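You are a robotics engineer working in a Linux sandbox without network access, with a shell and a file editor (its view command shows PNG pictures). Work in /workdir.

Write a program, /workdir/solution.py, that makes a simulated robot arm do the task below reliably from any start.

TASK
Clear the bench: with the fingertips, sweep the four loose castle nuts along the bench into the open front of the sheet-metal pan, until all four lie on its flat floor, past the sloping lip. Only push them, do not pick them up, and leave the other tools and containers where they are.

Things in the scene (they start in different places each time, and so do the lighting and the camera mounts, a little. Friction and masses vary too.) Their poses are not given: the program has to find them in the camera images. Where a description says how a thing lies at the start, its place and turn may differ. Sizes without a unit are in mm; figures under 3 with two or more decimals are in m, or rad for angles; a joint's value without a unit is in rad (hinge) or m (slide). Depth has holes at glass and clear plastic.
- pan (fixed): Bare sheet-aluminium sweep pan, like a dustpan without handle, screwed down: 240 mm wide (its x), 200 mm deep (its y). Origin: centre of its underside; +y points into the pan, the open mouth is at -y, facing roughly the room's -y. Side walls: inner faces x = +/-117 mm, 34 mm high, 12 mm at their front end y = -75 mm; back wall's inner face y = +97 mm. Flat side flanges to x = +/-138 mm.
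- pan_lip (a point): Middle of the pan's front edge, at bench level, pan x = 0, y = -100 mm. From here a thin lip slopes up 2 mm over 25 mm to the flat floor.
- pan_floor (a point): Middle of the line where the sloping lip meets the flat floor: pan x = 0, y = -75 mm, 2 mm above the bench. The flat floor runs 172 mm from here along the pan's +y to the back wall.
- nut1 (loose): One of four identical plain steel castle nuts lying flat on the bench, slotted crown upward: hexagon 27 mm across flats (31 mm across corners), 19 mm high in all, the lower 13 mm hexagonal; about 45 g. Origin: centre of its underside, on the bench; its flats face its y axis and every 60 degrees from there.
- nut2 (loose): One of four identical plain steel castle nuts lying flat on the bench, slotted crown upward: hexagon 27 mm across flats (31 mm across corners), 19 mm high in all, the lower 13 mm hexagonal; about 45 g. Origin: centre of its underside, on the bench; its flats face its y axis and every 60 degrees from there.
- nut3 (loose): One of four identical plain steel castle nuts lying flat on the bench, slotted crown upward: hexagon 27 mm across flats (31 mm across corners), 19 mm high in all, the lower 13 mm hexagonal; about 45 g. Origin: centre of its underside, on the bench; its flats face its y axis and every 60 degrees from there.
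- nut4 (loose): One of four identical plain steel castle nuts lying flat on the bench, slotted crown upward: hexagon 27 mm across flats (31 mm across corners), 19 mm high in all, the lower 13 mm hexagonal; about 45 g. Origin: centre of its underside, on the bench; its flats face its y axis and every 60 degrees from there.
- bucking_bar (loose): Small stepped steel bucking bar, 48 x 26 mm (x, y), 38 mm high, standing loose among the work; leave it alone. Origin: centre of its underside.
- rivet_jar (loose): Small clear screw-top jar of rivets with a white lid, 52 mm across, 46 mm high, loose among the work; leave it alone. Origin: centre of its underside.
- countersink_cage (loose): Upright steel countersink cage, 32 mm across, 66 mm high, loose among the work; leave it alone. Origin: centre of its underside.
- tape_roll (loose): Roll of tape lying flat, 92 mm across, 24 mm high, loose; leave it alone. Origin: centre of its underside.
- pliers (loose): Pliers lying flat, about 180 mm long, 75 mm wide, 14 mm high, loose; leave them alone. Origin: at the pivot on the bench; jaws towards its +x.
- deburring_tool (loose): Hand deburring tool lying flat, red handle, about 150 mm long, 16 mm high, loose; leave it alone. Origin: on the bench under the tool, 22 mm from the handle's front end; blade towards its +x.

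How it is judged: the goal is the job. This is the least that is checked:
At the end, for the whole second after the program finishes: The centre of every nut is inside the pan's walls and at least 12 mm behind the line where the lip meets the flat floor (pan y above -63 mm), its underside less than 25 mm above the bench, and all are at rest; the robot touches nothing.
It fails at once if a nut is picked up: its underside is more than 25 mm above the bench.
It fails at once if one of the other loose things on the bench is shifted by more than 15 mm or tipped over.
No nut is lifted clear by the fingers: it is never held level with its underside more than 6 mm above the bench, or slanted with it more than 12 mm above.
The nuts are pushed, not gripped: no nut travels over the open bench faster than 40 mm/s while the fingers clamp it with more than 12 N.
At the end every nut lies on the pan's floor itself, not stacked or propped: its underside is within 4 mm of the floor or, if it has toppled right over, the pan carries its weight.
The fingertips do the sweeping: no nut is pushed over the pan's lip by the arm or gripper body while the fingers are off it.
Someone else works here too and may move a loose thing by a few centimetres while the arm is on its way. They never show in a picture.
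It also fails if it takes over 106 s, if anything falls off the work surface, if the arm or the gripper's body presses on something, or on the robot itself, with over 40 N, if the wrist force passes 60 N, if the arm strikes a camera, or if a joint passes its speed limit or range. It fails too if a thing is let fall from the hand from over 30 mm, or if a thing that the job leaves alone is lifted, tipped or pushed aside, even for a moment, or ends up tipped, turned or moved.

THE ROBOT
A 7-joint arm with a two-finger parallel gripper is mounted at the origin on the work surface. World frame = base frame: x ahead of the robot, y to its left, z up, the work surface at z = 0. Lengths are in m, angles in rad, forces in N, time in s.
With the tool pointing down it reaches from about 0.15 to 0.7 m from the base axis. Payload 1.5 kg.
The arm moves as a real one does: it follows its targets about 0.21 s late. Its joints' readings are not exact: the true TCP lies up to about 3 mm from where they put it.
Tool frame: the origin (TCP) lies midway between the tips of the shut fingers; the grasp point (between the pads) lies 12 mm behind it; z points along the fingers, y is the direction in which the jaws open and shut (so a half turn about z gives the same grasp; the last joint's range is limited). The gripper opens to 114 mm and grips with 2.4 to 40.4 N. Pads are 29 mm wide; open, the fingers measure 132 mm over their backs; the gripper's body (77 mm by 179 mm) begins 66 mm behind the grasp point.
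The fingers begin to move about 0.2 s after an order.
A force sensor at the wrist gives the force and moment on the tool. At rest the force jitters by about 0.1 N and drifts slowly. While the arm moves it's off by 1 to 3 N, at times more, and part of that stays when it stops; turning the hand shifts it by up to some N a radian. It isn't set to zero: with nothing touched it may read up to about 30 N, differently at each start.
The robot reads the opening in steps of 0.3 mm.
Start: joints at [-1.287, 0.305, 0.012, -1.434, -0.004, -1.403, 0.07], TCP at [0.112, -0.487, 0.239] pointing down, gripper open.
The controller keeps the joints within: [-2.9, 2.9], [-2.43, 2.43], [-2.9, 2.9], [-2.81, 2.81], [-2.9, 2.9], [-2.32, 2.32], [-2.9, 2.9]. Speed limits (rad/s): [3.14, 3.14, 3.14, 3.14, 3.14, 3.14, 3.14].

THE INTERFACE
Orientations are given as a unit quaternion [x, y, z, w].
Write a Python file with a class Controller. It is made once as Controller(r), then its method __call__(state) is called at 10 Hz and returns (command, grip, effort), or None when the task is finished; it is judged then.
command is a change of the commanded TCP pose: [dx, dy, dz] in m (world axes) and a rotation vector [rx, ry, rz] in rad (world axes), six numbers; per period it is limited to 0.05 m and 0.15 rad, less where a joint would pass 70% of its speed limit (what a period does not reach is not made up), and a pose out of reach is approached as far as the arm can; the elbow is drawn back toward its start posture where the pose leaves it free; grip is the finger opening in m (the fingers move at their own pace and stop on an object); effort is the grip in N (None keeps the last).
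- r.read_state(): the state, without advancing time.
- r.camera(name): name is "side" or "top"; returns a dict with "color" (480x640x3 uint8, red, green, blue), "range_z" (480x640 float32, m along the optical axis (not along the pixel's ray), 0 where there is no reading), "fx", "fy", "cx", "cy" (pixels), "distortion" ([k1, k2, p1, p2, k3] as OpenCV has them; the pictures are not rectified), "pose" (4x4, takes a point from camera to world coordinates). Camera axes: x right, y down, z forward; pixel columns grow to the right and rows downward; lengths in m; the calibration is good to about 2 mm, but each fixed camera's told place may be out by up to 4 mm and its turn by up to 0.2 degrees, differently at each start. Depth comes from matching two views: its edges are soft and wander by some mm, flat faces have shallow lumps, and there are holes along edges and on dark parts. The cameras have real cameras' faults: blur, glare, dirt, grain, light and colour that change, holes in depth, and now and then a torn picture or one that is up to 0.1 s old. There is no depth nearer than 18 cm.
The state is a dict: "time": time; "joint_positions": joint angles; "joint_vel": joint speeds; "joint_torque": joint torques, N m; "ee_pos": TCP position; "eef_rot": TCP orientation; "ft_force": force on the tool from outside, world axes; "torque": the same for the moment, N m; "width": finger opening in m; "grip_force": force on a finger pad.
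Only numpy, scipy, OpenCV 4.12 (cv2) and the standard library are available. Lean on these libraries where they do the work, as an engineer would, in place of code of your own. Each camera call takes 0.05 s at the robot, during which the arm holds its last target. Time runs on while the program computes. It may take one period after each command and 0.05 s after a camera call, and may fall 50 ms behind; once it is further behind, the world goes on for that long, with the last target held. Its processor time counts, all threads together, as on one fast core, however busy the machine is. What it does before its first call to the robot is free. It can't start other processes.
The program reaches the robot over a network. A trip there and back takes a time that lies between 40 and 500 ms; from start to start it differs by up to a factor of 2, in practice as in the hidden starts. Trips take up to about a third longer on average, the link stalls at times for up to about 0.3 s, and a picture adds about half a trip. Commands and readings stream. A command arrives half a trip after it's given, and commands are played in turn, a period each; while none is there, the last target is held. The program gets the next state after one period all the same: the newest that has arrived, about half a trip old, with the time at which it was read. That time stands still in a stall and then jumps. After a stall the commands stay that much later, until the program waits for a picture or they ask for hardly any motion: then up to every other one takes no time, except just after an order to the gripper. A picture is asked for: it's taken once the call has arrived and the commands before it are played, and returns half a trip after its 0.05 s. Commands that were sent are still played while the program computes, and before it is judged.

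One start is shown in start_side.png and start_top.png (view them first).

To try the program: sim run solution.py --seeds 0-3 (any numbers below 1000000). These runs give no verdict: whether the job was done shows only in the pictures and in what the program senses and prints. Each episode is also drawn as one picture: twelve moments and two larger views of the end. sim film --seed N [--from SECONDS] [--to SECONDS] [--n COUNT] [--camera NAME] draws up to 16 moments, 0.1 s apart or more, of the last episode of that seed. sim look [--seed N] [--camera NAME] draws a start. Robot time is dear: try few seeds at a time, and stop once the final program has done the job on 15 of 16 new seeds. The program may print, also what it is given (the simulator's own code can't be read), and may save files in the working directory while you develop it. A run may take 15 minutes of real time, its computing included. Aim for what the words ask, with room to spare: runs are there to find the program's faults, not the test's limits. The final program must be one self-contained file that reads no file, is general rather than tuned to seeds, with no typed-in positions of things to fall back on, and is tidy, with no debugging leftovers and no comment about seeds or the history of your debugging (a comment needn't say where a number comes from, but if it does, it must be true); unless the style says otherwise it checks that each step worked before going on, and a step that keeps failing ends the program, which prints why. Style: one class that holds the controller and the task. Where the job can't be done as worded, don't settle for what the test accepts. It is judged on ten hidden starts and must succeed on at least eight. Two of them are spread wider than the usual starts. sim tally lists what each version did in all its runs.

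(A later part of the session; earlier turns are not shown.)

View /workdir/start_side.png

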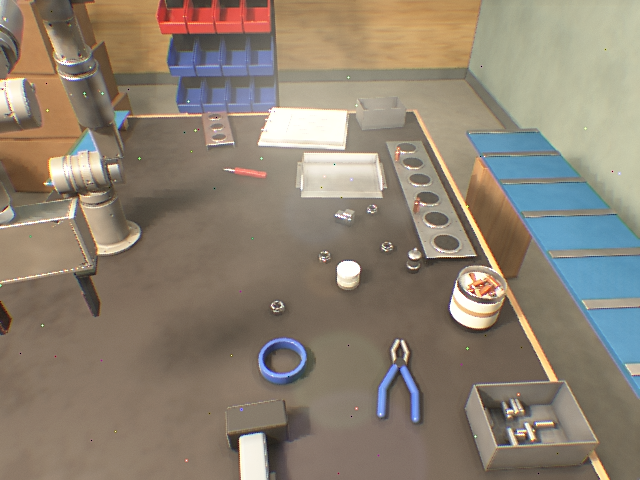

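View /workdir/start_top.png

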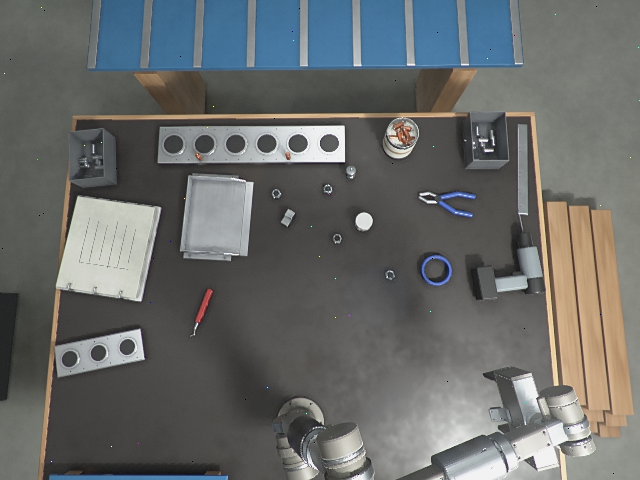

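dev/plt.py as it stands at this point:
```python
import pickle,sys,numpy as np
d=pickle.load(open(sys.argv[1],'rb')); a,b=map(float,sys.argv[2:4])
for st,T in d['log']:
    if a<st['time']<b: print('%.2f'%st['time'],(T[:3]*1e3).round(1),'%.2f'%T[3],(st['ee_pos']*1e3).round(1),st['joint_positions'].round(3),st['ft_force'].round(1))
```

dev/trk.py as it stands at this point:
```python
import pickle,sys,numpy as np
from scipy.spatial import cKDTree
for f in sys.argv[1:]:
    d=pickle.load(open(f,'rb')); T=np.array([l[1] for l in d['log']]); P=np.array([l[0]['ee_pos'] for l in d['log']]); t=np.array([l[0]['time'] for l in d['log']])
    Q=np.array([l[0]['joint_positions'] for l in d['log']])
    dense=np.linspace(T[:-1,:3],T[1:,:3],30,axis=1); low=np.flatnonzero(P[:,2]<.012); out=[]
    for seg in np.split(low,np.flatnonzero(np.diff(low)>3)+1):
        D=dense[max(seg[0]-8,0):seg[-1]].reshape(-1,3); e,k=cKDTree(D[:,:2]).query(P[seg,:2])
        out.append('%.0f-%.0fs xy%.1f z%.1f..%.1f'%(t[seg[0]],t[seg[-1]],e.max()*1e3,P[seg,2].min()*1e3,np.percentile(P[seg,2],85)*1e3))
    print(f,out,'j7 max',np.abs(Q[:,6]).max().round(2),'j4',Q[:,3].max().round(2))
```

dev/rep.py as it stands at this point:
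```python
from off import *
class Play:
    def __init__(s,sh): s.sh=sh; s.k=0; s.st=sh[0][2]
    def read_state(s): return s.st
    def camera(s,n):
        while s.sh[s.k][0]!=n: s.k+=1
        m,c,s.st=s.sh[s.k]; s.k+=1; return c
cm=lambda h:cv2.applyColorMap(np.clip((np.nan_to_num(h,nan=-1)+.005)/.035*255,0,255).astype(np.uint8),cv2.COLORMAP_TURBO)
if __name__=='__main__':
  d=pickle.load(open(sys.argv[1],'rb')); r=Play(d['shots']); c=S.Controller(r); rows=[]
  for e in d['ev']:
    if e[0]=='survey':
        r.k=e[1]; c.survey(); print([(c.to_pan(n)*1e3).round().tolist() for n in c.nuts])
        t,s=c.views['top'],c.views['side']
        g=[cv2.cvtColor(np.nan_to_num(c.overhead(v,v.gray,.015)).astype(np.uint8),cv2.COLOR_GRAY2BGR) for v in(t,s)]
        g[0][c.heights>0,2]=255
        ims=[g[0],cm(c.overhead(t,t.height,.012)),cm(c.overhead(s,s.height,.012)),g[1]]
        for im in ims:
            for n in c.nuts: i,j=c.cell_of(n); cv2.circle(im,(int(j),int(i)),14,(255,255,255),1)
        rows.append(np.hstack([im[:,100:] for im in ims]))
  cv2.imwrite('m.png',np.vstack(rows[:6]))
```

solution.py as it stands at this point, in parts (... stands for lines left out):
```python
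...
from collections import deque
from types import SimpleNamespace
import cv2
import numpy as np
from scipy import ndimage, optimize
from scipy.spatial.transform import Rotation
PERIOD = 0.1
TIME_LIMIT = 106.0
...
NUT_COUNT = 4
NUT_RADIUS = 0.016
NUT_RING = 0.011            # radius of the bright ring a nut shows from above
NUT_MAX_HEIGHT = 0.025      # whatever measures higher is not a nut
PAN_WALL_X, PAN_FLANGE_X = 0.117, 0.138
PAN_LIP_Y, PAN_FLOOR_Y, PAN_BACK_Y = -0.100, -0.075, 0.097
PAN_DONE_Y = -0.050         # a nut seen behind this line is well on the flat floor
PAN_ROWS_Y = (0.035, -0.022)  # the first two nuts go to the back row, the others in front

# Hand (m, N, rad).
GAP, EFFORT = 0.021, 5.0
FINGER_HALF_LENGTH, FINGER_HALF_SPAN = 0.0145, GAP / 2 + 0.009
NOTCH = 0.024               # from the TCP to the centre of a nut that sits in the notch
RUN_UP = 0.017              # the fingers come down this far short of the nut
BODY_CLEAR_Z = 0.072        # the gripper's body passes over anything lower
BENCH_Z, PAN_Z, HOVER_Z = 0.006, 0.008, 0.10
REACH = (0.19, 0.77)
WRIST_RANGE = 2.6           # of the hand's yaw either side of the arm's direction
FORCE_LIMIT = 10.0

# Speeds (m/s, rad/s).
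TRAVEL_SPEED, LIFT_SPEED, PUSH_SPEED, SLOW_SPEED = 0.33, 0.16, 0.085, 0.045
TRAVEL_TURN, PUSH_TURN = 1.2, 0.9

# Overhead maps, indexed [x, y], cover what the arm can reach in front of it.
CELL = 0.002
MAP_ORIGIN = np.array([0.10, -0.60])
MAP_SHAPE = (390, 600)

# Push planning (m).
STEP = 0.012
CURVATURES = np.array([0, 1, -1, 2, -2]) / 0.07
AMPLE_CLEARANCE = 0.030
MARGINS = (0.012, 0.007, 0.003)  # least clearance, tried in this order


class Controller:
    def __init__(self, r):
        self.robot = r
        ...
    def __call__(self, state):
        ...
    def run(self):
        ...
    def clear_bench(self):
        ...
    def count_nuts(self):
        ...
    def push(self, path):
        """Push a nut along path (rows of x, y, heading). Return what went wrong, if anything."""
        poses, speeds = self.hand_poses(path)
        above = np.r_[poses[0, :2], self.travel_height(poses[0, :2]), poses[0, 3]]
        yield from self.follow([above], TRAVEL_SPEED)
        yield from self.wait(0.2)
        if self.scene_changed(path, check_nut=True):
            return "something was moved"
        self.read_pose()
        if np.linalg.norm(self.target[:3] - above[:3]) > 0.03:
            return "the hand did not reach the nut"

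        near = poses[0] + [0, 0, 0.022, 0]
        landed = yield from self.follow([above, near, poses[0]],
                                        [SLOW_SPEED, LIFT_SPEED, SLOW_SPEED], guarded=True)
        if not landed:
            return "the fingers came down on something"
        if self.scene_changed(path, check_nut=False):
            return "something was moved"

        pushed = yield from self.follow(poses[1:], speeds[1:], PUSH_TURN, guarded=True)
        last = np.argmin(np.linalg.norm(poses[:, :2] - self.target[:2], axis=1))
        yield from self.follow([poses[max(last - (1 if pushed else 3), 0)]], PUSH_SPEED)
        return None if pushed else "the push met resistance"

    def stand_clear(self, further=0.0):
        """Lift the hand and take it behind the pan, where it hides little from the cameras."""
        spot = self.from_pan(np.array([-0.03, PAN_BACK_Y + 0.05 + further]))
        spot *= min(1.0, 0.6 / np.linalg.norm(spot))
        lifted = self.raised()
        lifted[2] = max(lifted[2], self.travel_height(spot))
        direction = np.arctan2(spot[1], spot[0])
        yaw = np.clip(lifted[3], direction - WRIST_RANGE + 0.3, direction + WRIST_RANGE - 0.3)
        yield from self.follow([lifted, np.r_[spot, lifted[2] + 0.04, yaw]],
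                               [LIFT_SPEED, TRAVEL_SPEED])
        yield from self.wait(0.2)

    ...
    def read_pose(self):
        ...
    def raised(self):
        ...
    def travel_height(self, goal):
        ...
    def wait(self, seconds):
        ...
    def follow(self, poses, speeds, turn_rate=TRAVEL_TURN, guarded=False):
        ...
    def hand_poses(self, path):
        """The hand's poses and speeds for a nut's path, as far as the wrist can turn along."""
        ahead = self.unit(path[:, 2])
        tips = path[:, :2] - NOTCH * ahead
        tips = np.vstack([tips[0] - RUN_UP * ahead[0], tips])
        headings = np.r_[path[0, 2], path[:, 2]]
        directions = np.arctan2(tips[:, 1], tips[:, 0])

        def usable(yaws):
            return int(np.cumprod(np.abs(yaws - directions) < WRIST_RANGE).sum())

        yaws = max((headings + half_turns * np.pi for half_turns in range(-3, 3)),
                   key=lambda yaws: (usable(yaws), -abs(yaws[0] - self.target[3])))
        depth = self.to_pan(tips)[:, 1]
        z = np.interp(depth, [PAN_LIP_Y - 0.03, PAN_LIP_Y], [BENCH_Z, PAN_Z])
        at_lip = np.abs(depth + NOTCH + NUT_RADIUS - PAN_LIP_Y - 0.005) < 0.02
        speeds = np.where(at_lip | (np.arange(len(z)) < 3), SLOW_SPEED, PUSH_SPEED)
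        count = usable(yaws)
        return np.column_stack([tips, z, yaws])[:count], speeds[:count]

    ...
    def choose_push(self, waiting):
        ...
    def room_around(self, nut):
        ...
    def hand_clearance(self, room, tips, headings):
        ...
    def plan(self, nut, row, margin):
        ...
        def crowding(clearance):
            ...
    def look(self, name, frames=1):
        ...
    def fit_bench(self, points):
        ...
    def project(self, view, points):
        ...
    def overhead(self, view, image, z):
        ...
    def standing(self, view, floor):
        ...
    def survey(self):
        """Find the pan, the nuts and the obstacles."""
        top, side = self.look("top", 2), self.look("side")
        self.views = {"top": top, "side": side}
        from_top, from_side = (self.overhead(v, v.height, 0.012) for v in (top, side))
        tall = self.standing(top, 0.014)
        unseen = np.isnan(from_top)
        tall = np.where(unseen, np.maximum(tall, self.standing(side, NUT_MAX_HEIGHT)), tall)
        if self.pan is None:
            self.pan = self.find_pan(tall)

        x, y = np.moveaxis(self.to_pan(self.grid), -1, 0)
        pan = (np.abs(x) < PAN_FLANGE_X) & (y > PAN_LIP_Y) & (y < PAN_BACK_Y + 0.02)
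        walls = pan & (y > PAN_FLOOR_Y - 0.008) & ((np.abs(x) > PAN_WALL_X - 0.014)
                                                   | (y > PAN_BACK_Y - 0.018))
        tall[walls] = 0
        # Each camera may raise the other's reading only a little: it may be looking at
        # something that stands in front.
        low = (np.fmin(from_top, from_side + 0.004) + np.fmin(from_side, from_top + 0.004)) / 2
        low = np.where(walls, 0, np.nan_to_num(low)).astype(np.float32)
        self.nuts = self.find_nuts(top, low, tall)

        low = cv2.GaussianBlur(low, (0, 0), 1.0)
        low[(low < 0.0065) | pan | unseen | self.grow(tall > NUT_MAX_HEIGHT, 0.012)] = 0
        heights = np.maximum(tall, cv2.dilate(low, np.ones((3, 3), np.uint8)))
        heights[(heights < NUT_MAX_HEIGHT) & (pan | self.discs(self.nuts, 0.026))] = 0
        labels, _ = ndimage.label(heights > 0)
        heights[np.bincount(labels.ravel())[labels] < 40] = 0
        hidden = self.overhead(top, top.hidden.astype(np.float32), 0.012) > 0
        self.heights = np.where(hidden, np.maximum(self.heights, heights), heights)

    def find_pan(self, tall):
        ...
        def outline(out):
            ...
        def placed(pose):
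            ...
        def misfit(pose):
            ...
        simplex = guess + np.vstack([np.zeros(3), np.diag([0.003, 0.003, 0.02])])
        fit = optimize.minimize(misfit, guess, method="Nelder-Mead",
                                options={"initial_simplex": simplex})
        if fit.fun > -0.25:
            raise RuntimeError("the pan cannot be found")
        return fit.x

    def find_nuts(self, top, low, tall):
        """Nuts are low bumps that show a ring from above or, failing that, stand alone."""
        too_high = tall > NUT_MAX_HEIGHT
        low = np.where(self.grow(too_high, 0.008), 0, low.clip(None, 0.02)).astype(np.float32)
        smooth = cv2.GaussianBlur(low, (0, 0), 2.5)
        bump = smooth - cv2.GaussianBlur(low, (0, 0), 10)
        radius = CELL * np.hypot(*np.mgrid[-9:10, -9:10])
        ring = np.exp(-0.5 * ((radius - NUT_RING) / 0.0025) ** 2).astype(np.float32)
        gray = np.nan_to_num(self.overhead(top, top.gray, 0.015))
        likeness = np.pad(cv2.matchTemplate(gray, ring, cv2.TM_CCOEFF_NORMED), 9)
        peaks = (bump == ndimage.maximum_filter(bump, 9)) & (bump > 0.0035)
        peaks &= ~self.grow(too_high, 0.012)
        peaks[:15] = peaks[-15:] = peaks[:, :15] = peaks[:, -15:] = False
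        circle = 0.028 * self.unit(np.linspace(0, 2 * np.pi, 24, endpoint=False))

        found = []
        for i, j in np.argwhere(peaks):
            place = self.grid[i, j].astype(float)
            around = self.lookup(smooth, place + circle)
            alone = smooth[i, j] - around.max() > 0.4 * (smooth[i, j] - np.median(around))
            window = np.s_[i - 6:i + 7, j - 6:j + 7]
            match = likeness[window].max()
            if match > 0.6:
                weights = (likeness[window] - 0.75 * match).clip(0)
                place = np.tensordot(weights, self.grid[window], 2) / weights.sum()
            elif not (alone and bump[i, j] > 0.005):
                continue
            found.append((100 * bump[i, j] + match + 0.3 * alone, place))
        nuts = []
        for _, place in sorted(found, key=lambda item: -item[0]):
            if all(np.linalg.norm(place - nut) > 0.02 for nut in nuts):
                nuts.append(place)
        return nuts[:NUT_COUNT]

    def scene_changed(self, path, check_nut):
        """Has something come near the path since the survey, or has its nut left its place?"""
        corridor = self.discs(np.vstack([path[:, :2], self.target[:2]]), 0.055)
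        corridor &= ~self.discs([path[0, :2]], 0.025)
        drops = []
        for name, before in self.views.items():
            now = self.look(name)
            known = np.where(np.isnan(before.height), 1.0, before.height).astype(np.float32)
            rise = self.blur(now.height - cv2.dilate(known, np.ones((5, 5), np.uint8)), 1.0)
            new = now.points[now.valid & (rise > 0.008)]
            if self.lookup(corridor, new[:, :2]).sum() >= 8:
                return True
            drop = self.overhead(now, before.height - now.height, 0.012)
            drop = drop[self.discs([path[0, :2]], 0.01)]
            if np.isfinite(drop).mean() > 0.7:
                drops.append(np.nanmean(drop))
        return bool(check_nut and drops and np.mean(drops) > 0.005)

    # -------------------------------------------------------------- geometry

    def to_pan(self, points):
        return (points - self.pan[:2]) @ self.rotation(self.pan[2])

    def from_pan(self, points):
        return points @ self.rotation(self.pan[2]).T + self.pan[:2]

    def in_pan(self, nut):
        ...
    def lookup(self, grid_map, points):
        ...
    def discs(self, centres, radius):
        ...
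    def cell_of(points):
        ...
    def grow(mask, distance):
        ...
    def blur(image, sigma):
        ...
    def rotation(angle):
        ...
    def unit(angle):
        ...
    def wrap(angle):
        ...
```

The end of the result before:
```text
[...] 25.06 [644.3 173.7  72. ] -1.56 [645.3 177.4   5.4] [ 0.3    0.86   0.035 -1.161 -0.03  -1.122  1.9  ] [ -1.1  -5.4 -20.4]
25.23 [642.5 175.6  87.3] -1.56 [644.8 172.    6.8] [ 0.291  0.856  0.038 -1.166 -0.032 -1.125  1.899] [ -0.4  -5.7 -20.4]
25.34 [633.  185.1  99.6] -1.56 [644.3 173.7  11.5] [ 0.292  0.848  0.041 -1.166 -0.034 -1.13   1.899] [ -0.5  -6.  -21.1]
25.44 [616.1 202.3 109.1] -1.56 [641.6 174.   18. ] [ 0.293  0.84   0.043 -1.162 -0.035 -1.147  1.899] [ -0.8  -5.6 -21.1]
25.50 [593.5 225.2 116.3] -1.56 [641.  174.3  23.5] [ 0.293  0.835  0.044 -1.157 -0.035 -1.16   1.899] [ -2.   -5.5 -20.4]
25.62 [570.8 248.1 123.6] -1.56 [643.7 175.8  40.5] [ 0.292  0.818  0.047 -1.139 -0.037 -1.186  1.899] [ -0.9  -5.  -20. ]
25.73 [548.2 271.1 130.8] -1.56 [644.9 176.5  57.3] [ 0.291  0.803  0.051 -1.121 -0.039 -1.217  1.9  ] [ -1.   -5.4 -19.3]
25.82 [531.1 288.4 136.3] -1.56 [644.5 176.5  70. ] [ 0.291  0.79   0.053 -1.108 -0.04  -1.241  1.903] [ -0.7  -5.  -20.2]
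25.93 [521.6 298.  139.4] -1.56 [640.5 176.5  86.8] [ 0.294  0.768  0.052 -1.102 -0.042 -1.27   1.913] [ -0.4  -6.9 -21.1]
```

```bash
cd /workdir; python3 - <<'E'
import pickle,numpy as np,glob
for f in glob.glob('data/r_*'):
    d=pickle.load(open(f,'rb')); P=np.array([l[0]['ee_pos'] for l in d['log']]);F=np.array([l[0]['ft_force'] for l in d['log']]);Q=np.array([l[0]['joint_positions'] for l in d['log']])
    low=np.flatnonzero(P[:,2]<.012)
    for seg in np.split(low,np.flatnonzero(np.diff(low)>3)+1):
        print('z ',' '.join('%d'%round(z*1e3) for z in P[seg,2])); print('j2',''.join('+ ' if x>.0005 else '- ' if x<-.0005 else '0 ' for x in np.diff(Q[seg,1],prepend=Q[seg[0],1])))
E
```

```text
z  6 6 6 6 6 6 6 6 6 6 6 6 6 6 6 6 6 6 6 6 6 6 6 7 7 8 8 8 8 8 8 8 8 8 8 8 8 8 8 8 8 8 8 6 6 7 10
j2 0 0 0 0 0 + + + + + + + + + + + + + + + + + + + 0 + + + + + + + + + + + + + + + + 0 0 0 - - - 
z  6 6 6 6 5 3 1 2 3 5 5 6 6 6 6 6 6 6 6 6 6 6 6 6 6 6 6 6 6 6 7 7 7 7 7 8 9 11 11 10 9 8 8 8 8 8 8 8 8 8 8 7 6 5 7 12
j2 0 0 0 0 0 0 - - - - - - - - - - - - - - - - - - - - - - - - - - - 0 0 0 0 0 + + + + + + + + + + + 0 0 0 0 0 - - 
z  6 6 6 6 6 5 3 3 4 4 5 6 6 6 6 6 6 6 6 6 6 6 6 6 6 6 6 6 6 6 6 6 6 6 6 6 6 6 6 6 6 6 8 8 8 8 8 8 8 8 8 8 8 8 8 8 8 8 8 8 8 8 8 8 7 6 7 10
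j2 0 0 0 0 0 0 - - - - - - - - - - - - - - - - - - - - - - - - - - 0 0 0 0 0 0 0 0 0 0 0 0 + + + + + + + + + + + + + + + + + + 0 0 0 0 - - 
z  6 6 6 6 6 6 5 5 4 4 3 3 4 5 5 6 6 6 6 6 6 6 6 6 6 6 6 6 6 6 6 6 6 6 8 9 10 10 10 9 7 5 5 5 6 6 6 6 6 6 6 6 6 6 6 6 6 7 7 7 7 8 8 10 11 10 9 9 8 8 8 8 8 8 6 10
j2 0 0 0 0 0 0 0 0 0 0 0 - - - - - - - - - - - - - - - - - 0 0 0 0 0 0 0 0 0 0 0 0 0 - - - - - - - - - - - - - - - - - - - 0 0 0 0 + + + + + 0 0 0 0 0 0 - 
z  6 6 6 6 6 5 4 3 4 5 6 6 6 6 6 6 6 6 6 6 6 6 6 6 7 8 8 8 8 8 8 9 8 7 7 6 6 6 6 6 6 6 6 7 7 7 8 8 8 8 8 8 8 8 8 8 8 8 8 8 8 8 8 8 7 6 6 10
j2 0 0 0 0 0 0 0 - - - - - - - - - - - - - - - - 0 0 0 + + + + + + + + + + + + + + + + + + + + + + + + + + + + + + + + + + + + 0 0 0 0 - - 
z  6 6 6 6 5 4 5 5 6 6 6 6 6 6 6 6 6 6 6 6 7 7 8 8 8 8 8 8 8 8 8 8 8 8 8 8 8 8 8 8 8 8 7 8
j2 0 0 0 0 + + + + + + + + + + + + + + + + + 0 0 + + + + + + + + + + + + + + + 0 0 0 0 0 - 
z  6 6 6 6 5 4 2 2 3 5 5 6 6 6 6 6 6 6 6 6 6 6 6 6 6 6 6 6 6 6 6 6 6 6 6 6 6 6 6 6 6 7 7 8 8 8 8 8 9 10 10 11 10 9 9 9 9 9 9 12
j2 0 0 0 0 0 0 0 - - - - - - - - - - - - - - - - - - - - - - - - - - - - - - - 0 - - - - - 0 0 0 0 0 0 0 0 + + + 0 0 0 0 - 
z  6 6 6 6 6 6 5 5 6 6 6 6 6 6 6 6 6 6 6 6 6 6 6 6 6 6 6 6 6 6 6 6 6 6 6 6 6 6 6 6 6 6 6 6 6 6 6 6 6 6 6 6 7 7 8 8 8 8 8 8 8 8 8 8 8 8 8 8 8 8 8 8 8 7 6 6 10
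j2 0 0 0 0 0 0 0 + + + + + + + + + + + + + + + + + + + + + + + + + + + + + + + + + + + + + + + + + + + + + + + + + + + + + + + + + + + + + + + + 0 0 0 0 - -
```

```bash
cd /workdir; python3 - <<'E'
s=open('solution.py').read()
a=s.index("    def find_nuts("); b=s.index("    # -------------------------------------------------------------- geometry")
s=s[:a]+'''    def find_nuts(self, top, low, tall):
        """Nuts are low bumps that show a ring from above, lie in the pan, or stand alone."""
        beside_tall = self.grow(tall > NUT_MAX_HEIGHT, 0.008)
        smooth = cv2.GaussianBlur(low, (0, 0), 2.5)
        bump = smooth - self.blur(np.where(beside_tall, 0, low.clip(None, 0.008)), 12)
        bump[beside_tall | (smooth > 0.02)] = 0
        radius = CELL * np.hypot(*np.mgrid[-9:10, -9:10])
        ring = np.exp(-0.5 * ((radius - NUT_RING) / 0.0025) ** 2).astype(np.float32)
        gray = np.nan_to_num(self.overhead(top, top.gray, 0.015))
        likeness = np.pad(cv2.matchTemplate(gray, ring, cv2.TM_CCOEFF_NORMED), 9)
        x, y = np.moveaxis(self.to_pan(self.grid), -1, 0)
        floor = (np.abs(x) < PAN_WALL_X - 0.014) & (y > PAN_LIP_Y) & (y < PAN_BACK_Y - 0.02)
        rim = (np.abs(radius - 0.018) < CELL / 2).astype(np.uint8)
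        rim = cv2.resize(rim, None, fx=1.6, fy=1.6, interpolation=cv2.INTER_NEAREST)
        alone = (smooth - cv2.dilate(smooth, rim) > 0.005) & ~self.grow(self.heights > 0, 0.004)
        alone &= np.isfinite(self.overhead(top, top.height, 0.012))

        nuts = []
        for score, least in ((likeness * (bump > 0.0025), 0.62), (bump * floor, 0.007),
                             (bump * alone, 0.007)):
            score[self.discs(nuts, 0.024)] = 0
            while len(nuts) < NUT_COUNT and score.max() > least:
                peak = self.grid[np.unravel_index(score.argmax(), MAP_SHAPE)]
                crest = self.discs([peak], 0.008)
                weights = (score[crest] - 0.7 * score.max()).clip(0)
                nuts.append(np.average(self.grid[crest], axis=0, weights=weights).astype(float))
                score[self.discs([peak], 0.024)] = 0
        return nuts

    def scene_changed(self, path, check_nut):
        """Has something come near the path since the survey, or has its nut left its place?"""
        corridor = self.discs(np.vstack([path[:, :2], self.target[:2]]), 0.055)
        corridor &= ~self.discs([path[0, :2]], 0.025)
        for name, before in self.views.items():
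            now = self.look(name)
            known = np.where(np.isnan(before.height), 1.0, before.height).astype(np.float32)
            rise = self.blur(now.height - cv2.dilate(known, np.ones((5, 5), np.uint8)), 1.0)
            new = now.points[now.valid & (rise > 0.008)]
            if self.lookup(corridor, new[:, :2]).sum() >= 8:
                return True
            if check_nut and self.nut_gone(path[0, :2], before, now):
                return True
        return False

    def nut_gone(self, nut, before, now):
        """Does the nut's place look different, or lower, than it did? False if it is hidden."""
        u, v = (int(round(float(k))) for k in self.project(now, np.r_[nut, 0.012]))
        patch, wider = np.s_[v - 6:v + 7, u - 6:u + 7], np.s_[v - 7:v + 8, u - 7:u + 8]
        if before.hidden[patch].any() or now.hidden[patch].any():
            return False
        match = cv2.matchTemplate(now.gray[wider], before.gray[patch], cv2.TM_CCOEFF_NORMED).max()
        drop = self.blur(before.height[patch] - now.height[patch], 2.5)[6, 6]
        return bool(match < 0.5 or drop > 0.006)

'''+s[b:]
s=s.replace('''        rim = (np.abs(radius - 0.018) < CELL / 2).astype(np.uint8)
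        rim = cv2.resize(rim, None, fx=1.6, fy=1.6, interpolation=cv2.INTER_NEAREST)
''','''        rim = cv2.circle(np.zeros((29, 29), np.uint8), (14, 14), 14, 1)
''')
s=s.replace("BENCH_Z, PAN_Z, HOVER_Z = 0.006, 0.008, 0.10","BENCH_Z, PAN_Z, HOVER_Z = 0.007, 0.0085, 0.10")
s=s.replace('''[BENCH_Z, PAN_Z])
''','''[BENCH_Z, PAN_Z])
        z[:2] += [0.003, 0.0015]  # the hand sags for a moment when the shoulder reverses
''')
s=s.replace('''        yield from self.follow([poses[max(last - (1 if pushed else 3), 0)]], PUSH_SPEED)
''','''        released = poses[max(last - (1 if pushed else 3), 0)] + [0, 0, 0.008, 0]
        yield from self.follow([released], PUSH_SPEED)
''')
s=s.replace('''        heights[(heights < NUT_MAX_HEIGHT) & (pan | self.discs(self.nuts, 0.026))] = 0
''','''        heights[(heights < NUT_MAX_HEIGHT) & (pan | self.discs(self.nuts, 0.026))] = 0
''')
open('solution.py','w').write(s)
E
cat > dev/reg.py <<'E'
from rep import *
import glob
M=[];Dp=[]
for f in sys.argv[1:]:
    d=pickle.load(open(f,'rb'))
    if 'ev' not in d:
        c=S.Controller(Fake(d)); c.survey(); print(f,len(c.nuts)); continue
    r=Play(d['shots']); c=S.Controller(r); print(f)
    for e in d['ev']:
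        if e[0]=='survey':
            r.k=e[1]; c.survey(); print('  ',' '.join('(%d,%d)'%tuple(c.to_pan(n)*1e3) for n in c.nuts))
        elif e[0]=='path': path=e[1]
        elif e[2]:
            r.k=e[1]; c.target=np.r_[path[0,:2],0,0]; ch=c.scene_changed(path,True); r.k=e[1]; o=[]
            for name,before in c.views.items():
                if r.k>=len(r.sh) or (e[3] and name=='side' and r.sh[r.k+1][0]!='top'): break
                now=c.look(name)
                for nut in c.nuts:
                    u,v=(int(round(float(k))) for k in c.project(now,np.r_[nut,.012]))
                    p,w=np.s_[v-6:v+7,u-6:u+7],np.s_[v-7:v+8,u-7:u+8]
                    if before.hidden[p].any() or now.hidden[p].any(): continue
                    o.append('%s%s %.2f/%.0f'%(name[0],'*'*int(np.linalg.norm(nut-path[0,:2])<.005),cv2.matchTemplate(now.gray[w],before.gray[p],5).max(),1e3*c.blur(before.height[p]-now.height[p],2.5)[6,6]))
            print('        ',ch,o)
E
python3 dev/reg.py data/s?.pk data/r_*;  python3 dev/plt.py data/r_32385.pk 3 4
```

```text
data/s1.pk 4
data/s2.pk 4
data/s3.pk 4
data/s4.pk 4
data/s5.pk 4
data/s6.pk 4
data/s7.pk 4
data/s8.pk 4
data/r_31417.pk
   (-123,-293) (-261,-318) (16,-318) (43,-140)
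         False ['t 1.00/-0', 's 0.96/-1', 's 1.00/2']
   (16,-318) (-261,-318) (43,-140) (-48,30)
         False ['t 0.94/-1', 't 0.91/1', 't 0.99/2', 's 0.98/2', 's 0.99/1', 's* 1.00/-1', 's 0.99/-2']
   (16,-318) (-261,-318) (56,40) (-49,34)
         False ['t 0.92/-1', 't 0.84/1', 't 0.99/-1', 's 0.87/-3', 's 1.00/-0']
   (-261,-318) (16,-16) (-49,32) (54,35)
         False ['t 0.88/2', 't 0.99/-0', 't 0.85/0', 's 0.93/4', 's 1.00/0', 's 0.74/2']
   (-50,64) (16,-18) (-47,37) (56,38)
data/r_32385.pk
   (-56,-173) (12,-325) (158,-179) (133,-414)
         False ['t 0.15/9', 't 0.97/0', 't 0.95/-2', 's 0.37/7', 's 1.00/2', 's 1.00/0']
   (30,-331) (158,-179) (133,-414) (-53,28)
         False ['t 0.97/-1', 't 0.94/1', 't 0.95/1', 's 1.00/-3', 's* 1.00/0', 's 1.00/1', 's 0.98/-2']
   (30,-331) (133,-414) (52,36) (-54,28)
         False ['t 0.99/0', 't 0.97/-1', 's 1.00/0']
   (133,-414) (-55,55) (54,36) (-47,30)
         False ['t 0.98/1', 't 0.99/-1', 't 0.99/1', 's 0.99/2', 's 0.99/-1']
   (-54,58) (51,37) (-48,32) (60,-28)
3.09 [436.5 -84.  120.2] -1.69 [ 311.2 -242.1  168.7] [-0.726  0.096  0.165 -1.89  -0.02  -1.155  1.01 ] [ -0.6  -4.9 -20.2]
3.18 [456.6 -58.9 112.9] -1.71 [ 329.6 -219.1  163.2] [-0.671  0.101  0.188 -1.901 -0.025 -1.138  1.109] [ -0.4  -6.1 -19.9]
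3.30 [475.2 -35.7 106.2] -1.73 [ 352.9 -190.   155.1] [-0.601  0.116  0.215 -1.907 -0.032 -1.117  1.234] [ -0.5  -6.7 -19.9]
3.39 [487.1 -20.8 101.9] -1.75 [ 370.7 -166.9  148.1] [-0.546  0.135  0.234 -1.907 -0.04  -1.101  1.331] [ -0.7  -6.  -18.9]
3.49 [492.3 -14.4 100. ] -1.75 [ 387.1 -141.   139.6] [-0.486  0.16   0.253 -1.902 -0.049 -1.091  1.436] [ -1.6  -5.3 -20.1]
3.59 [492.3 -14.4 100. ] -1.75 [ 406.6 -116.4  132.4] [-0.425  0.191  0.268 -1.887 -0.061 -1.079  1.538] [ -0.8  -5.8 -19.9]
3.67 [492.3 -14.4 100. ] -1.75 [424.1 -96.1 126.5] [-0.376  0.22   0.277 -1.868 -0.072 -1.068  1.62 ] [ -1.5  -7.2 -19.4]
3.75 [492.3 -14.4 100. ] -1.75 [439.7 -77.8 121.3] [-0.332  0.248  0.284 -1.847 -0.083 -1.06   1.691] [ -0.9  -5.5 -19.5]
3.90 [490.6 -15.4 100.2] -1.75 [465.8 -43.1 111.8] [-0.253  0.302  0.292 -1.803 -0.1   -1.054  1.808] [ -0.7  -4.5 -19.7]
```

```bash
cd /workdir; python3 - <<'E'
s=open('solution.py').read()
s=s.replace("0.007, 0.0085, 0.10","0.007, 0.0085, 0.115")
s=s.replace("if before.hidden[patch].any() or now.hidden[patch].any():","if before.hidden[v, u] or now.hidden[v, u]:")
a=s.index('''        if self.scene_changed(path, check_nut=False):'''); b=s.index("    def stand_clear(")
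s=s[:a]+'''
        trouble = yield from self.sweep(path, poses[1:], speeds[1:])
        reached = np.argmin(np.linalg.norm(poses[:, :2] - self.target[:2], axis=1))
        released = poses[max(reached - 1, 0)] + [0, 0, 0.008, 0]
        yield from self.follow([released], PUSH_SPEED)
        return trouble

    def sweep(self, path, poses, speeds):
        """Drive the nut along the bench in stages, with a look at the way ahead before each."""
        on_bench = np.count_nonzero(self.to_pan(path[:len(poses), :2])[:, 1] < PAN_LIP_Y - 0.02)
        starts = np.linspace(0, on_bench, int(on_bench * STEP / STAGE) + 1, endpoint=False)
        starts = starts.astype(int)
        for start, stop in zip(starts, [*starts[1:], len(poses)]):
            if self.scene_changed(path[start:], check_nut=False):
                return "something was moved"
            if not (yield from self.follow(poses[start:stop], speeds[start:stop], PUSH_TURN,
                                           guarded=True)):
                return "the push met resistance"
        return None

'''+s[b:]
s=s.replace("STEP = 0.012\n","STEP = 0.012\nSTAGE = 0.17                # longest push over the open bench without a fresh look\n")
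s=s.replace("corridor &= ~self.discs([path[0, :2]], 0.025)","corridor &= ~self.discs([path[0, :2], self.target[:2]], 0.034)")
s=s.replace('''        for name, before in self.views.items():
            now = self.look(name)''','''        for name, before in self.views.items():
            now = self.look(name)''')
open('solution.py','w').write(s)
E
mkdir -p old; mv data/r_* old/; cat solution.py dev/wrap.py > dev/t.py; sim run dev/t.py --seeds 3-6;  python3 dev/trk.py data/r_*
```

```text
seed 3: stopped at 59.63 s: the program stopped with an error, or used up its computing time (59.63 s, 0.78 s of it while the program computed)
  peaks (forces smoothed over 0.04 s; joint_speed as a share of its limit): {'wrist_N': 3.07, 'joint_speed': 0.45}; upsets: ['nut1 was moved 25 mm at 28.6 s']
  printed:
    Traceback (most recent call last):
      File "/workdir/dev/t.py", line 613, in __call__
        pickle.dump(dict(shots=s.rec.shots,log=s.log,ev=s.ev),open(name,'wb'))
        ~~~~~~~~~~~^^^^^^^^^^^^^^^^^^^^^^^^^^^^^^^^^^^^^^^^^^^^^^^^^^^^^^^^^^^
    OSError: [Errno 27] File too large
    0.9 nuts(pan mm) (-107,-549) (23,-311) (19,-233) (-170,-174)
       push (-170,-174)->(-44,29) clear 26 head 22..81
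    14.1 nuts(pan mm) (-107,-549) (23,-311) (19,-233) (-44,33)
       push (19,-233)->(15,30) clear 22 head 83..142
    26.8 nuts(pan mm) (-107,-549) (23,-311) (-45,33) (16,33)
       push (23,-311)->(23,-23) clear 36 head 92..92
    40.5 nuts(pan mm) (-119,-527) (23,-26) (-44,33) (16,33)
       push (-119,-527)->(-52,-26) clear 26 head 62..101
    58.9 nuts(pan mm) (-51,-26) (22,-27) (-44,31) (16,31)
    Done: all four nuts lie on the pan's floor.
    /workdir/data/r_33711.pk
seed 4: stopped at 64.00 s: the program stopped with an error, or used up its computing time (64.0 s, 0.78 s of it while the program computed)
  peaks (forces smoothed over 0.04 s; joint_speed as a share of its limit): {'wrist_N': 1.69, 'joint_speed': 0.44}
  printed:
    Traceback (most recent call last):
      File "/workdir/dev/t.py", line 613, in __call__
        pickle.dump(dict(shots=s.rec.shots,log=s.log,ev=s.ev),open(name,'wb'))
        ~~~~~~~~~~~^^^^^^^^^^^^^^^^^^^^^^^^^^^^^^^^^^^^^^^^^^^^^^^^^^^^^^^^^^^
    OSError: [Errno 27] File too large
    1.0 nuts(pan mm) (175,-450) (-73,-418) (-61,-358) (102,-127)
       push (102,-127)->(66,29) clear 12 head 79..128
    14.2 nuts(pan mm) (175,-450) (-73,-418) (-61,-358) (61,23)
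       push (-61,-358)->(-48,30) clear 19 head 70..138
    29.6 nuts(pan mm) (175,-450) (-73,-418) (58,20) (-53,24)
       push (-73,-418)->(-23,-26) clear 46 head 68..78
    45.4 nuts(pan mm) (175,-450) (-29,-33) (59,21) (-53,26)
       push (175,-450)->(52,-27) clear 27 head 89..118
    63.3 nuts(pan mm) (46,-34) (-29,-31) (61,24) (-55,26)
    Done: all four nuts lie on the pan's floor.
    /workdir/data/r_31482.pk
seed 5: stopped at 53.82 s: the program stopped with an error, or used up its computing time (53.82 s, 0.77 s of it while the program computed)
  peaks (forces smoothed over 0.04 s; joint_speed as a share of its limit): {'wrist_N': 1.92, 'joint_speed': 0.47}
  printed:
    Traceback (most recent call last):
      File "/workdir/dev/t.py", line 613, in __call__
        pickle.dump(dict(shots=s.rec.shots,log=s.log,ev=s.ev),open(name,'wb'))
        ~~~~~~~~~~~^^^^^^^^^^^^^^^^^^^^^^^^^^^^^^^^^^^^^^^^^^^^^^^^^^^^^^^^^^^
    OSError: [Errno 27] File too large
    1.0 nuts(pan mm) (-80,-399) (126,-244) (79,-177) (-113,-159)
       push (-113,-159)->(-74,31) clear 15 head 44..93
    13.5 nuts(pan mm) (-80,-400) (126,-245) (79,-177) (-79,30)
       push (79,-177)->(45,34) clear 26 head 74..104
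    25.2 nuts(pan mm) (-80,-400) (126,-245) (43,31) (-79,31)
       push (126,-245)->(66,-27) clear 24 head 85..114
    37.6 nuts(pan mm) (-80,-400) (62,-30) (43,30) (-79,31)
       push (-80,-400)->(4,-27) clear 22 head 54..94
    53.1 nuts(pan mm) (65,-30) (0,-31) (40,31) (-81,33)
    Done: all four nuts lie on the pan's floor.
    /workdir/data/r_32309.pk
seed 6: stopped at 61.76 s: the program stopped with an error, or used up its computing time (61.76 s, 0.77 s of it while the program computed)
  peaks (forces smoothed over 0.04 s; joint_speed as a share of its limit): {'wrist_N': 1.57, 'joint_speed': 0.3}
  printed:
    Traceback (most recent call last):
      File "/workdir/dev/t.py", line 613, in __call__
        pickle.dump(dict(shots=s.rec.shots,log=s.log,ev=s.ev),open(name,'wb'))
        ~~~~~~~~~~~^^^^^^^^^^^^^^^^^^^^^^^^^^^^^^^^^^^^^^^^^^^^^^^^^^^^^^^^^^^
    OSError: [Errno 27] File too large
    1.5 nuts(pan mm) (-86,-377) (-164,-262) (119,-211) (100,-134)
       push (100,-134)->(42,29) clear 18 head 98..147
    15.6 nuts(pan mm) (-86,-377) (-164,-262) (119,-211) (41,30)
       push (119,-211)->(-9,29) clear 17 head 87..127
    29.6 nuts(pan mm) (-86,-377) (-164,-262) (41,30) (-11,30)
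       push (-164,-262)->(-55,-24) clear 22 head 57..76
    43.4 nuts(pan mm) (-86,-377) (-59,-25) (41,28) (-12,29)
       push (-86,-377)->(61,-23) clear 25 head 37..87
    61.0 nuts(pan mm) (58,-21) (-60,-26) (43,30) (-12,28)
    Done: all four nuts lie on the pan's floor.
    /workdir/data/r_35114.pk
seed 3 drawn, picture: /workdir/pics/film_15_3.png
seed 4 drawn, picture: /workdir/pics/film_15_4.png
seed 5 drawn, picture: /workdir/pics/film_15_5.png
seed 6 drawn, picture: /workdir/pics/film_15_6.png
4 run
Traceback (most recent call last):
  File "/workdir/dev/trk.py", line 4, in <module>
    d=pickle.load(open(f,'rb')); T=np.array([l[1] for l in d['log']]); P=np.array([l[0]['ee_pos'] for l in d['log']]); t=np.array([l[0]['time'] for l in d['log']])
_pickle.UnpicklingError: pickle data was truncated
```

View /workdir/pics/film_15_4.png

```bash
cd /workdir; ls -la data; rm data/r_*; python3 - <<'E'
s=open('dev/wrap.py').read()
s=s.replace("pickle.dump(dict(shots=s.rec.shots,log=s.log,ev=s.ev),open(name,'wb'))","""n=len(s.rec.shots)
            for k in range(0,n,15): pickle.dump(s.rec.shots[k:k+15],open(name.replace('r_','x_')+str(k),'wb'))
            pickle.dump(dict(n=n,log=s.log,ev=s.ev),open(name,'wb'))""")
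open('dev/wrap.py','w').write(s)
s=open('dev/rep.py').read()
s=s.replace("cm=lambda","""def load(f):
    d=pickle.load(open(f,'rb'))
    if 'n' in d: d['shots']=sum((pickle.load(open(f.replace('r_','x_')+str(k),'rb')) for k in range(0,d['n'],15)),[])
    return d
cm=lambda""").replace("d=pickle.load(open(sys.argv[1],'rb'))","d=load(sys.argv[1])")
open('dev/rep.py','w').write(s)
E
sed -i "s/d=pickle.load(open(f,'rb'))/d=load(f)/; s/before.hidden\[p\].any() or now.hidden\[p\].any()/before.hidden[v,u] or now.hidden[v,u]/" dev/reg.py
cat solution.py dev/wrap.py > dev/t.py; sim run dev/t.py --seeds 7-12;  python3 dev/trk.py data/r_*
```

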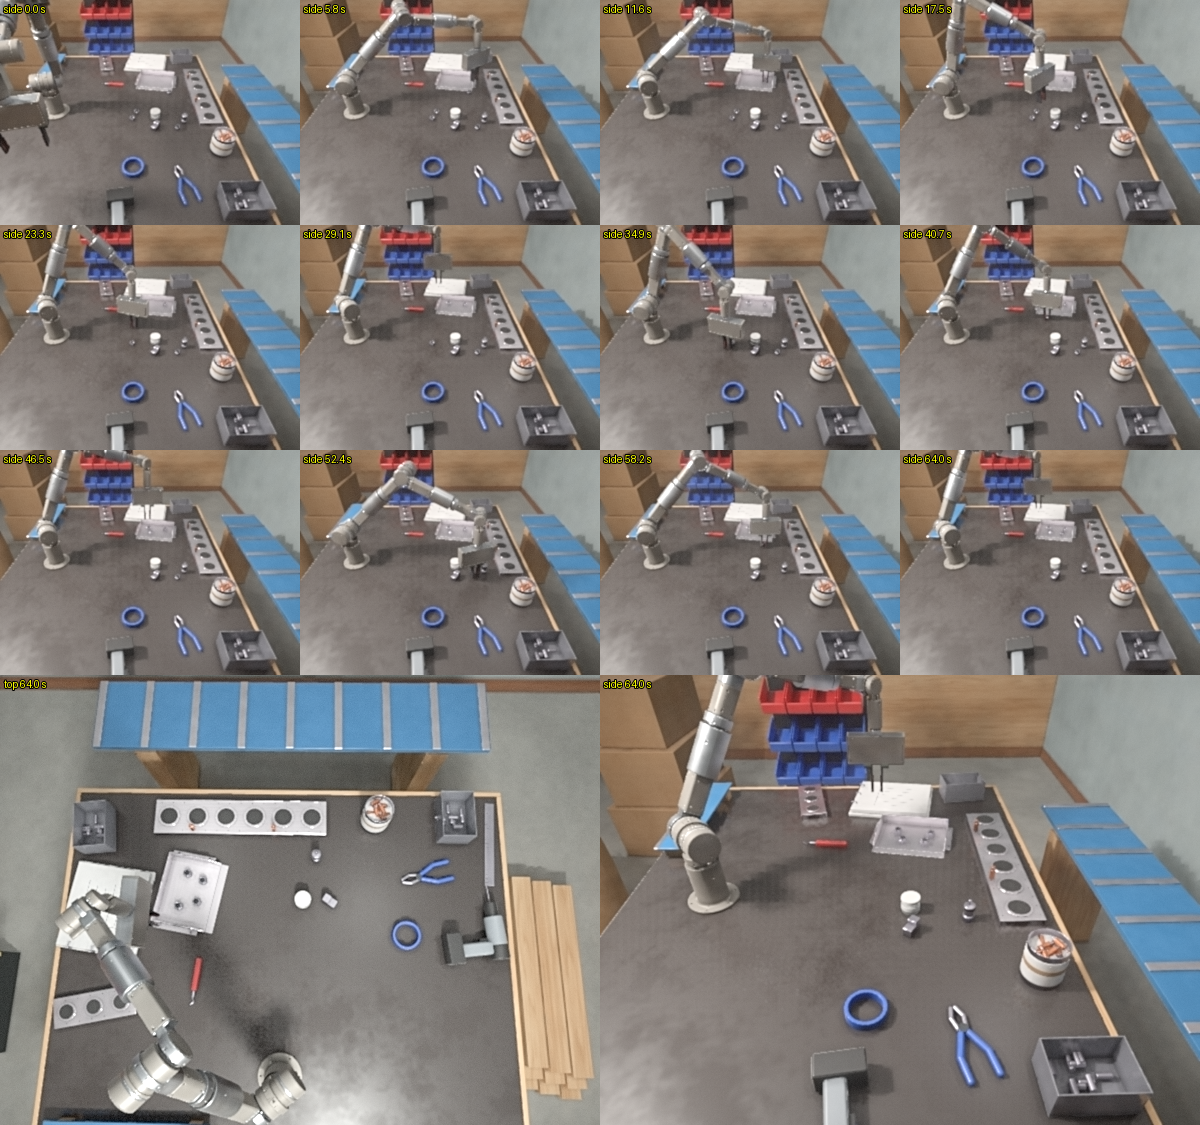

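```text
total 405184
drwxr-xr-x 2 agent agent     4096 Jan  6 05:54 .
drwxr-xr-x 6 agent agent     4096 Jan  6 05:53 ..
-rw-r--r-- 1 agent agent 43209283 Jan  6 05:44 probe.pk
-rw-r--r-- 1 agent agent 67108864 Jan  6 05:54 r_31482.pk
-rw-r--r-- 1 agent agent 67108864 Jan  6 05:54 r_32309.pk
-rw-r--r-- 1 agent agent 67108864 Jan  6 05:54 r_33711.pk
-rw-r--r-- 1 agent agent 67108864 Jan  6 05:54 r_35114.pk
-rw-r--r-- 1 agent agent 12905565 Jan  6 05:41 s1.pk
-rw-r--r-- 1 agent agent 12905565 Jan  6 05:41 s2.pk
-rw-r--r-- 1 agent agent 12905565 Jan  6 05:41 s3.pk
-rw-r--r-- 1 agent agent 12905565 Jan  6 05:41 s4.pk
-rw-r--r-- 1 agent agent 12905565 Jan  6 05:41 s5.pk
-rw-r--r-- 1 agent agent 12905565 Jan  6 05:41 s6.pk
-rw-r--r-- 1 agent agent 12905565 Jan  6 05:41 s7.pk
-rw-r--r-- 1 agent agent 12905565 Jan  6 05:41 s8.pk
seed 7: ran (66.78 s, 0.77 s of it while the program computed)
  peaks (forces smoothed over 0.04 s; joint_speed as a share of its limit): {'wrist_N': 1.65, 'joint_speed': 0.44}
  printed:
    1.1 nuts(pan mm) (123,-409) (3,-410) (-16,-337) (100,-191)
       push (100,-191)->(67,29) clear 28 head 83..112
    15.0 nuts(pan mm) (123,-409) (3,-410) (-16,-337) (66,29)
       push (-16,-337)->(-58,32) clear 21 head 83..142
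    31.0 nuts(pan mm) (123,-409) (3,-410) (64,27) (-62,29)
       push (123,-409)->(39,-23) clear 24 head 93..102
    47.6 nuts(pan mm) (3,-410) (35,-28) (65,31) (-62,27)
       push (3,-410)->(-52,-26) clear 25 head 52..131
    64.6 nuts(pan mm) (37,-30) (-57,-32) (65,28) (-63,31)
    Done: all four nuts lie on the pan's floor.
    /workdir/data/r_31147.pk
seed 8: ran (63.19 s, 0.83 s of it while the program computed)
  peaks (forces smoothed over 0.04 s; joint_speed as a share of its limit): {'wrist_N': 2.18, 'joint_speed': 0.42}; upsets: ['nut1 was moved 16 mm at 5.4 s']
  printed:
    0.9 nuts(pan mm) (-129,-436) (-8,-379) (43,-315) (-127,-213)
       push (-127,-213)->(-45,34) clear 28 head 66..85
    14.3 nuts(pan mm) (-119,-424) (-8,-379) (43,-315) (-46,33)
       push (43,-315)->(22,30) clear 18 head 86..106
    29.1 nuts(pan mm) (-119,-424) (-8,-379) (-46,34) (19,27)
       push (-8,-379)->(68,-27) clear 21 head 56..95
    45.0 nuts(pan mm) (-119,-424) (68,-31) (-47,33) (23,26)
       push (-119,-424)->(-48,-26) clear 25 head 66..95
    61.1 nuts(pan mm) (-48,-28) (68,-30) (-48,30) (21,26)
    Done: all four nuts lie on the pan's floor.
    /workdir/data/r_34513.pk
seed 9: ran (64.68 s, 0.77 s of it while the program computed)
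  peaks (forces smoothed over 0.04 s; joint_speed as a share of its limit): {'wrist_N': 1.77, 'joint_speed': 0.24}; upsets: ['nut1 was moved 22 mm at 3.6 s']
  printed:
    1.3 nuts(pan mm) (11,-434) (-142,-332) (-100,-219) (90,-209)
       push (90,-209)->(33,34) clear 39 head 106..116
    16.1 nuts(pan mm) (12,-434) (-162,-340) (-100,-220) (35,38)
       push (-100,-220)->(-36,34) clear 29 head 66..86
    29.4 nuts(pan mm) (12,-434) (-162,-340) (-38,31) (33,37)
       push (-162,-340)->(-53,-25) clear 30 head 66..86
    45.4 nuts(pan mm) (12,-434) (-57,-26) (-39,31) (32,37)
       push (12,-434)->(12,-26) clear 26 head 96..96
    62.5 nuts(pan mm) (-56,-28) (11,-25) (-37,33) (34,37)
    Done: all four nuts lie on the pan's floor.
    /workdir/data/r_32224.pk
seed 10: ran (68.15 s, 0.8 s of it while the program computed)
  peaks (forces smoothed over 0.04 s; joint_speed as a share of its limit): {'wrist_N': 2.18, 'joint_speed': 0.3}
  printed:
    1.4 nuts(pan mm) (116,-435) (-61,-449) (41,-265) (-122,-132)
       push (-122,-132)->(-68,32) clear 14 head 1..79
    15.3 nuts(pan mm) (116,-435) (-61,-449) (41,-265) (-73,37)
       push (41,-265)->(9,30) clear 26 head 81..101
    29.3 nuts(pan mm) (116,-435) (-60,-449) (6,30) (-74,35)
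       push (116,-435)->(43,-22) clear 40 head 91..91
    46.9 nuts(pan mm) (-60,-449) (42,-19) (6,33) (-75,35)
       push (-60,-449)->(-58,-25) clear 21 head 71..111
    66.0 nuts(pan mm) (43,-20) (-61,-24) (6,30) (-72,34)
    Done: all four nuts lie on the pan's floor.
    /workdir/data/r_34979.pk
seed 11: ran (65.7 s, 0.75 s of it while the program computed)
  peaks (forces smoothed over 0.04 s; joint_speed as a share of its limit): {'wrist_N': 2.29, 'joint_speed': 0.29}
  printed:
    1.1 nuts(pan mm) (-10,-531) (284,-384) (-17,-254) (82,-149)
       push (82,-149)->(45,38) clear 28 head 88..98
    14.2 nuts(pan mm) (-10,-531) (283,-384) (-17,-254) (40,34)
       push (-17,-254)->(-67,29) clear 33 head 88..88
    27.1 nuts(pan mm) (-11,-531) (283,-384) (38,33) (-70,28)
       push (283,-384)->(59,-25) clear 18 head 88..117
    44.4 nuts(pan mm) (-10,-531) (52,-28) (40,32) (-72,29)
       push (-10,-531)->(-10,-27) clear 28 head 78..78
    63.5 nuts(pan mm) (54,-29) (-14,-30) (40,34) (-70,31)
    Done: all four nuts lie on the pan's floor.
    /workdir/data/r_32119.pk
seed 12: ran (64.53 s, 0.74 s of it while the program computed)
  peaks (forces smoothed over 0.04 s; joint_speed as a share of its limit): {'wrist_N': 2.91, 'joint_speed': 0.51}
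  printed:
    1.1 nuts(pan mm) (164,-418) (-18,-367) (116,-143) (-165,-114)
       push (-165,-114)->(-36,32) clear 21 head -58..68
    16.4 nuts(pan mm) (164,-418) (-18,-367) (116,-143) (-46,35)
       push (116,-143)->(42,33) clear 23 head 92..151
    29.0 nuts(pan mm) (164,-418) (-18,-367) (37,37) (-45,37)
       push (-18,-367)->(-28,-18) clear 28 head 73..171
    45.7 nuts(pan mm) (164,-418) (-36,-20) (35,37) (-45,39)
       push (164,-418)->(67,-26) clear 29 head 81..101
    62.3 nuts(pan mm) (63,-21) (-36,-18) (39,37) (-45,39)
    Done: all four nuts lie on the pan's floor.
    /workdir/data/r_33378.pk
seed 7 drawn, picture: /workdir/pics/film_21_7.png
seed 8 drawn, picture: /workdir/pics/film_21_8.png
seed 9 drawn, picture: /workdir/pics/film_21_9.png
seed 10 drawn, picture: /workdir/pics/film_21_10.png
seed 11 drawn, picture: /workdir/pics/film_21_11.png
seed 12 drawn, picture: /workdir/pics/film_21_12.png
6 run
data/r_31147.pk ['8-12s xy1.6 z5.2..10.0', '20-28s xy1.5 z6.4..8.6', '37-45s xy2.0 z5.0..8.5', '53-62s xy2.9 z4.1..8.5'] j7 max 2.39 j4 -0.95
data/r_32119.pk ['7-12s xy1.5 z6.9..8.9', '19-25s xy1.5 z6.5..8.9', '33-42s xy2.7 z4.7..8.9', '50-61s xy1.8 z7.0..8.7'] j7 max 2.4 j4 -0.77
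data/r_32224.pk ['8-13s xy1.4 z4.4..10.0', '21-27s xy1.6 z7.0..8.6', '35-42s xy1.8 z6.3..8.7', '51-59s xy1.6 z4.8..8.8'] j7 max 2.38 j4 -0.79
data/r_33378.pk ['7-14s xy4.9 z6.9..9.9', '21-26s xy2.3 z4.6..9.7', '34-43s xy1.6 z7.0..8.5', '51-59s xy2.7 z4.4..8.6'] j7 max 2.39 j4 -0.69
data/r_34513.pk ['7-12s xy2.6 z7.0..9.1', '19-27s xy2.6 z5.3..9.0', '34-42s xy2.5 z4.5..8.6', '50-58s xy2.5 z3.7..8.5'] j7 max 2.39 j4 -1.16
data/r_34979.pk ['8-13s xy4.3 z6.9..9.4', '21-26s xy1.9 z5.6..9.4', '35-44s xy1.6 z5.3..8.6', '53-63s xy1.9 z6.7..8.5'] j7 max 2.33 j4 -1.03
```

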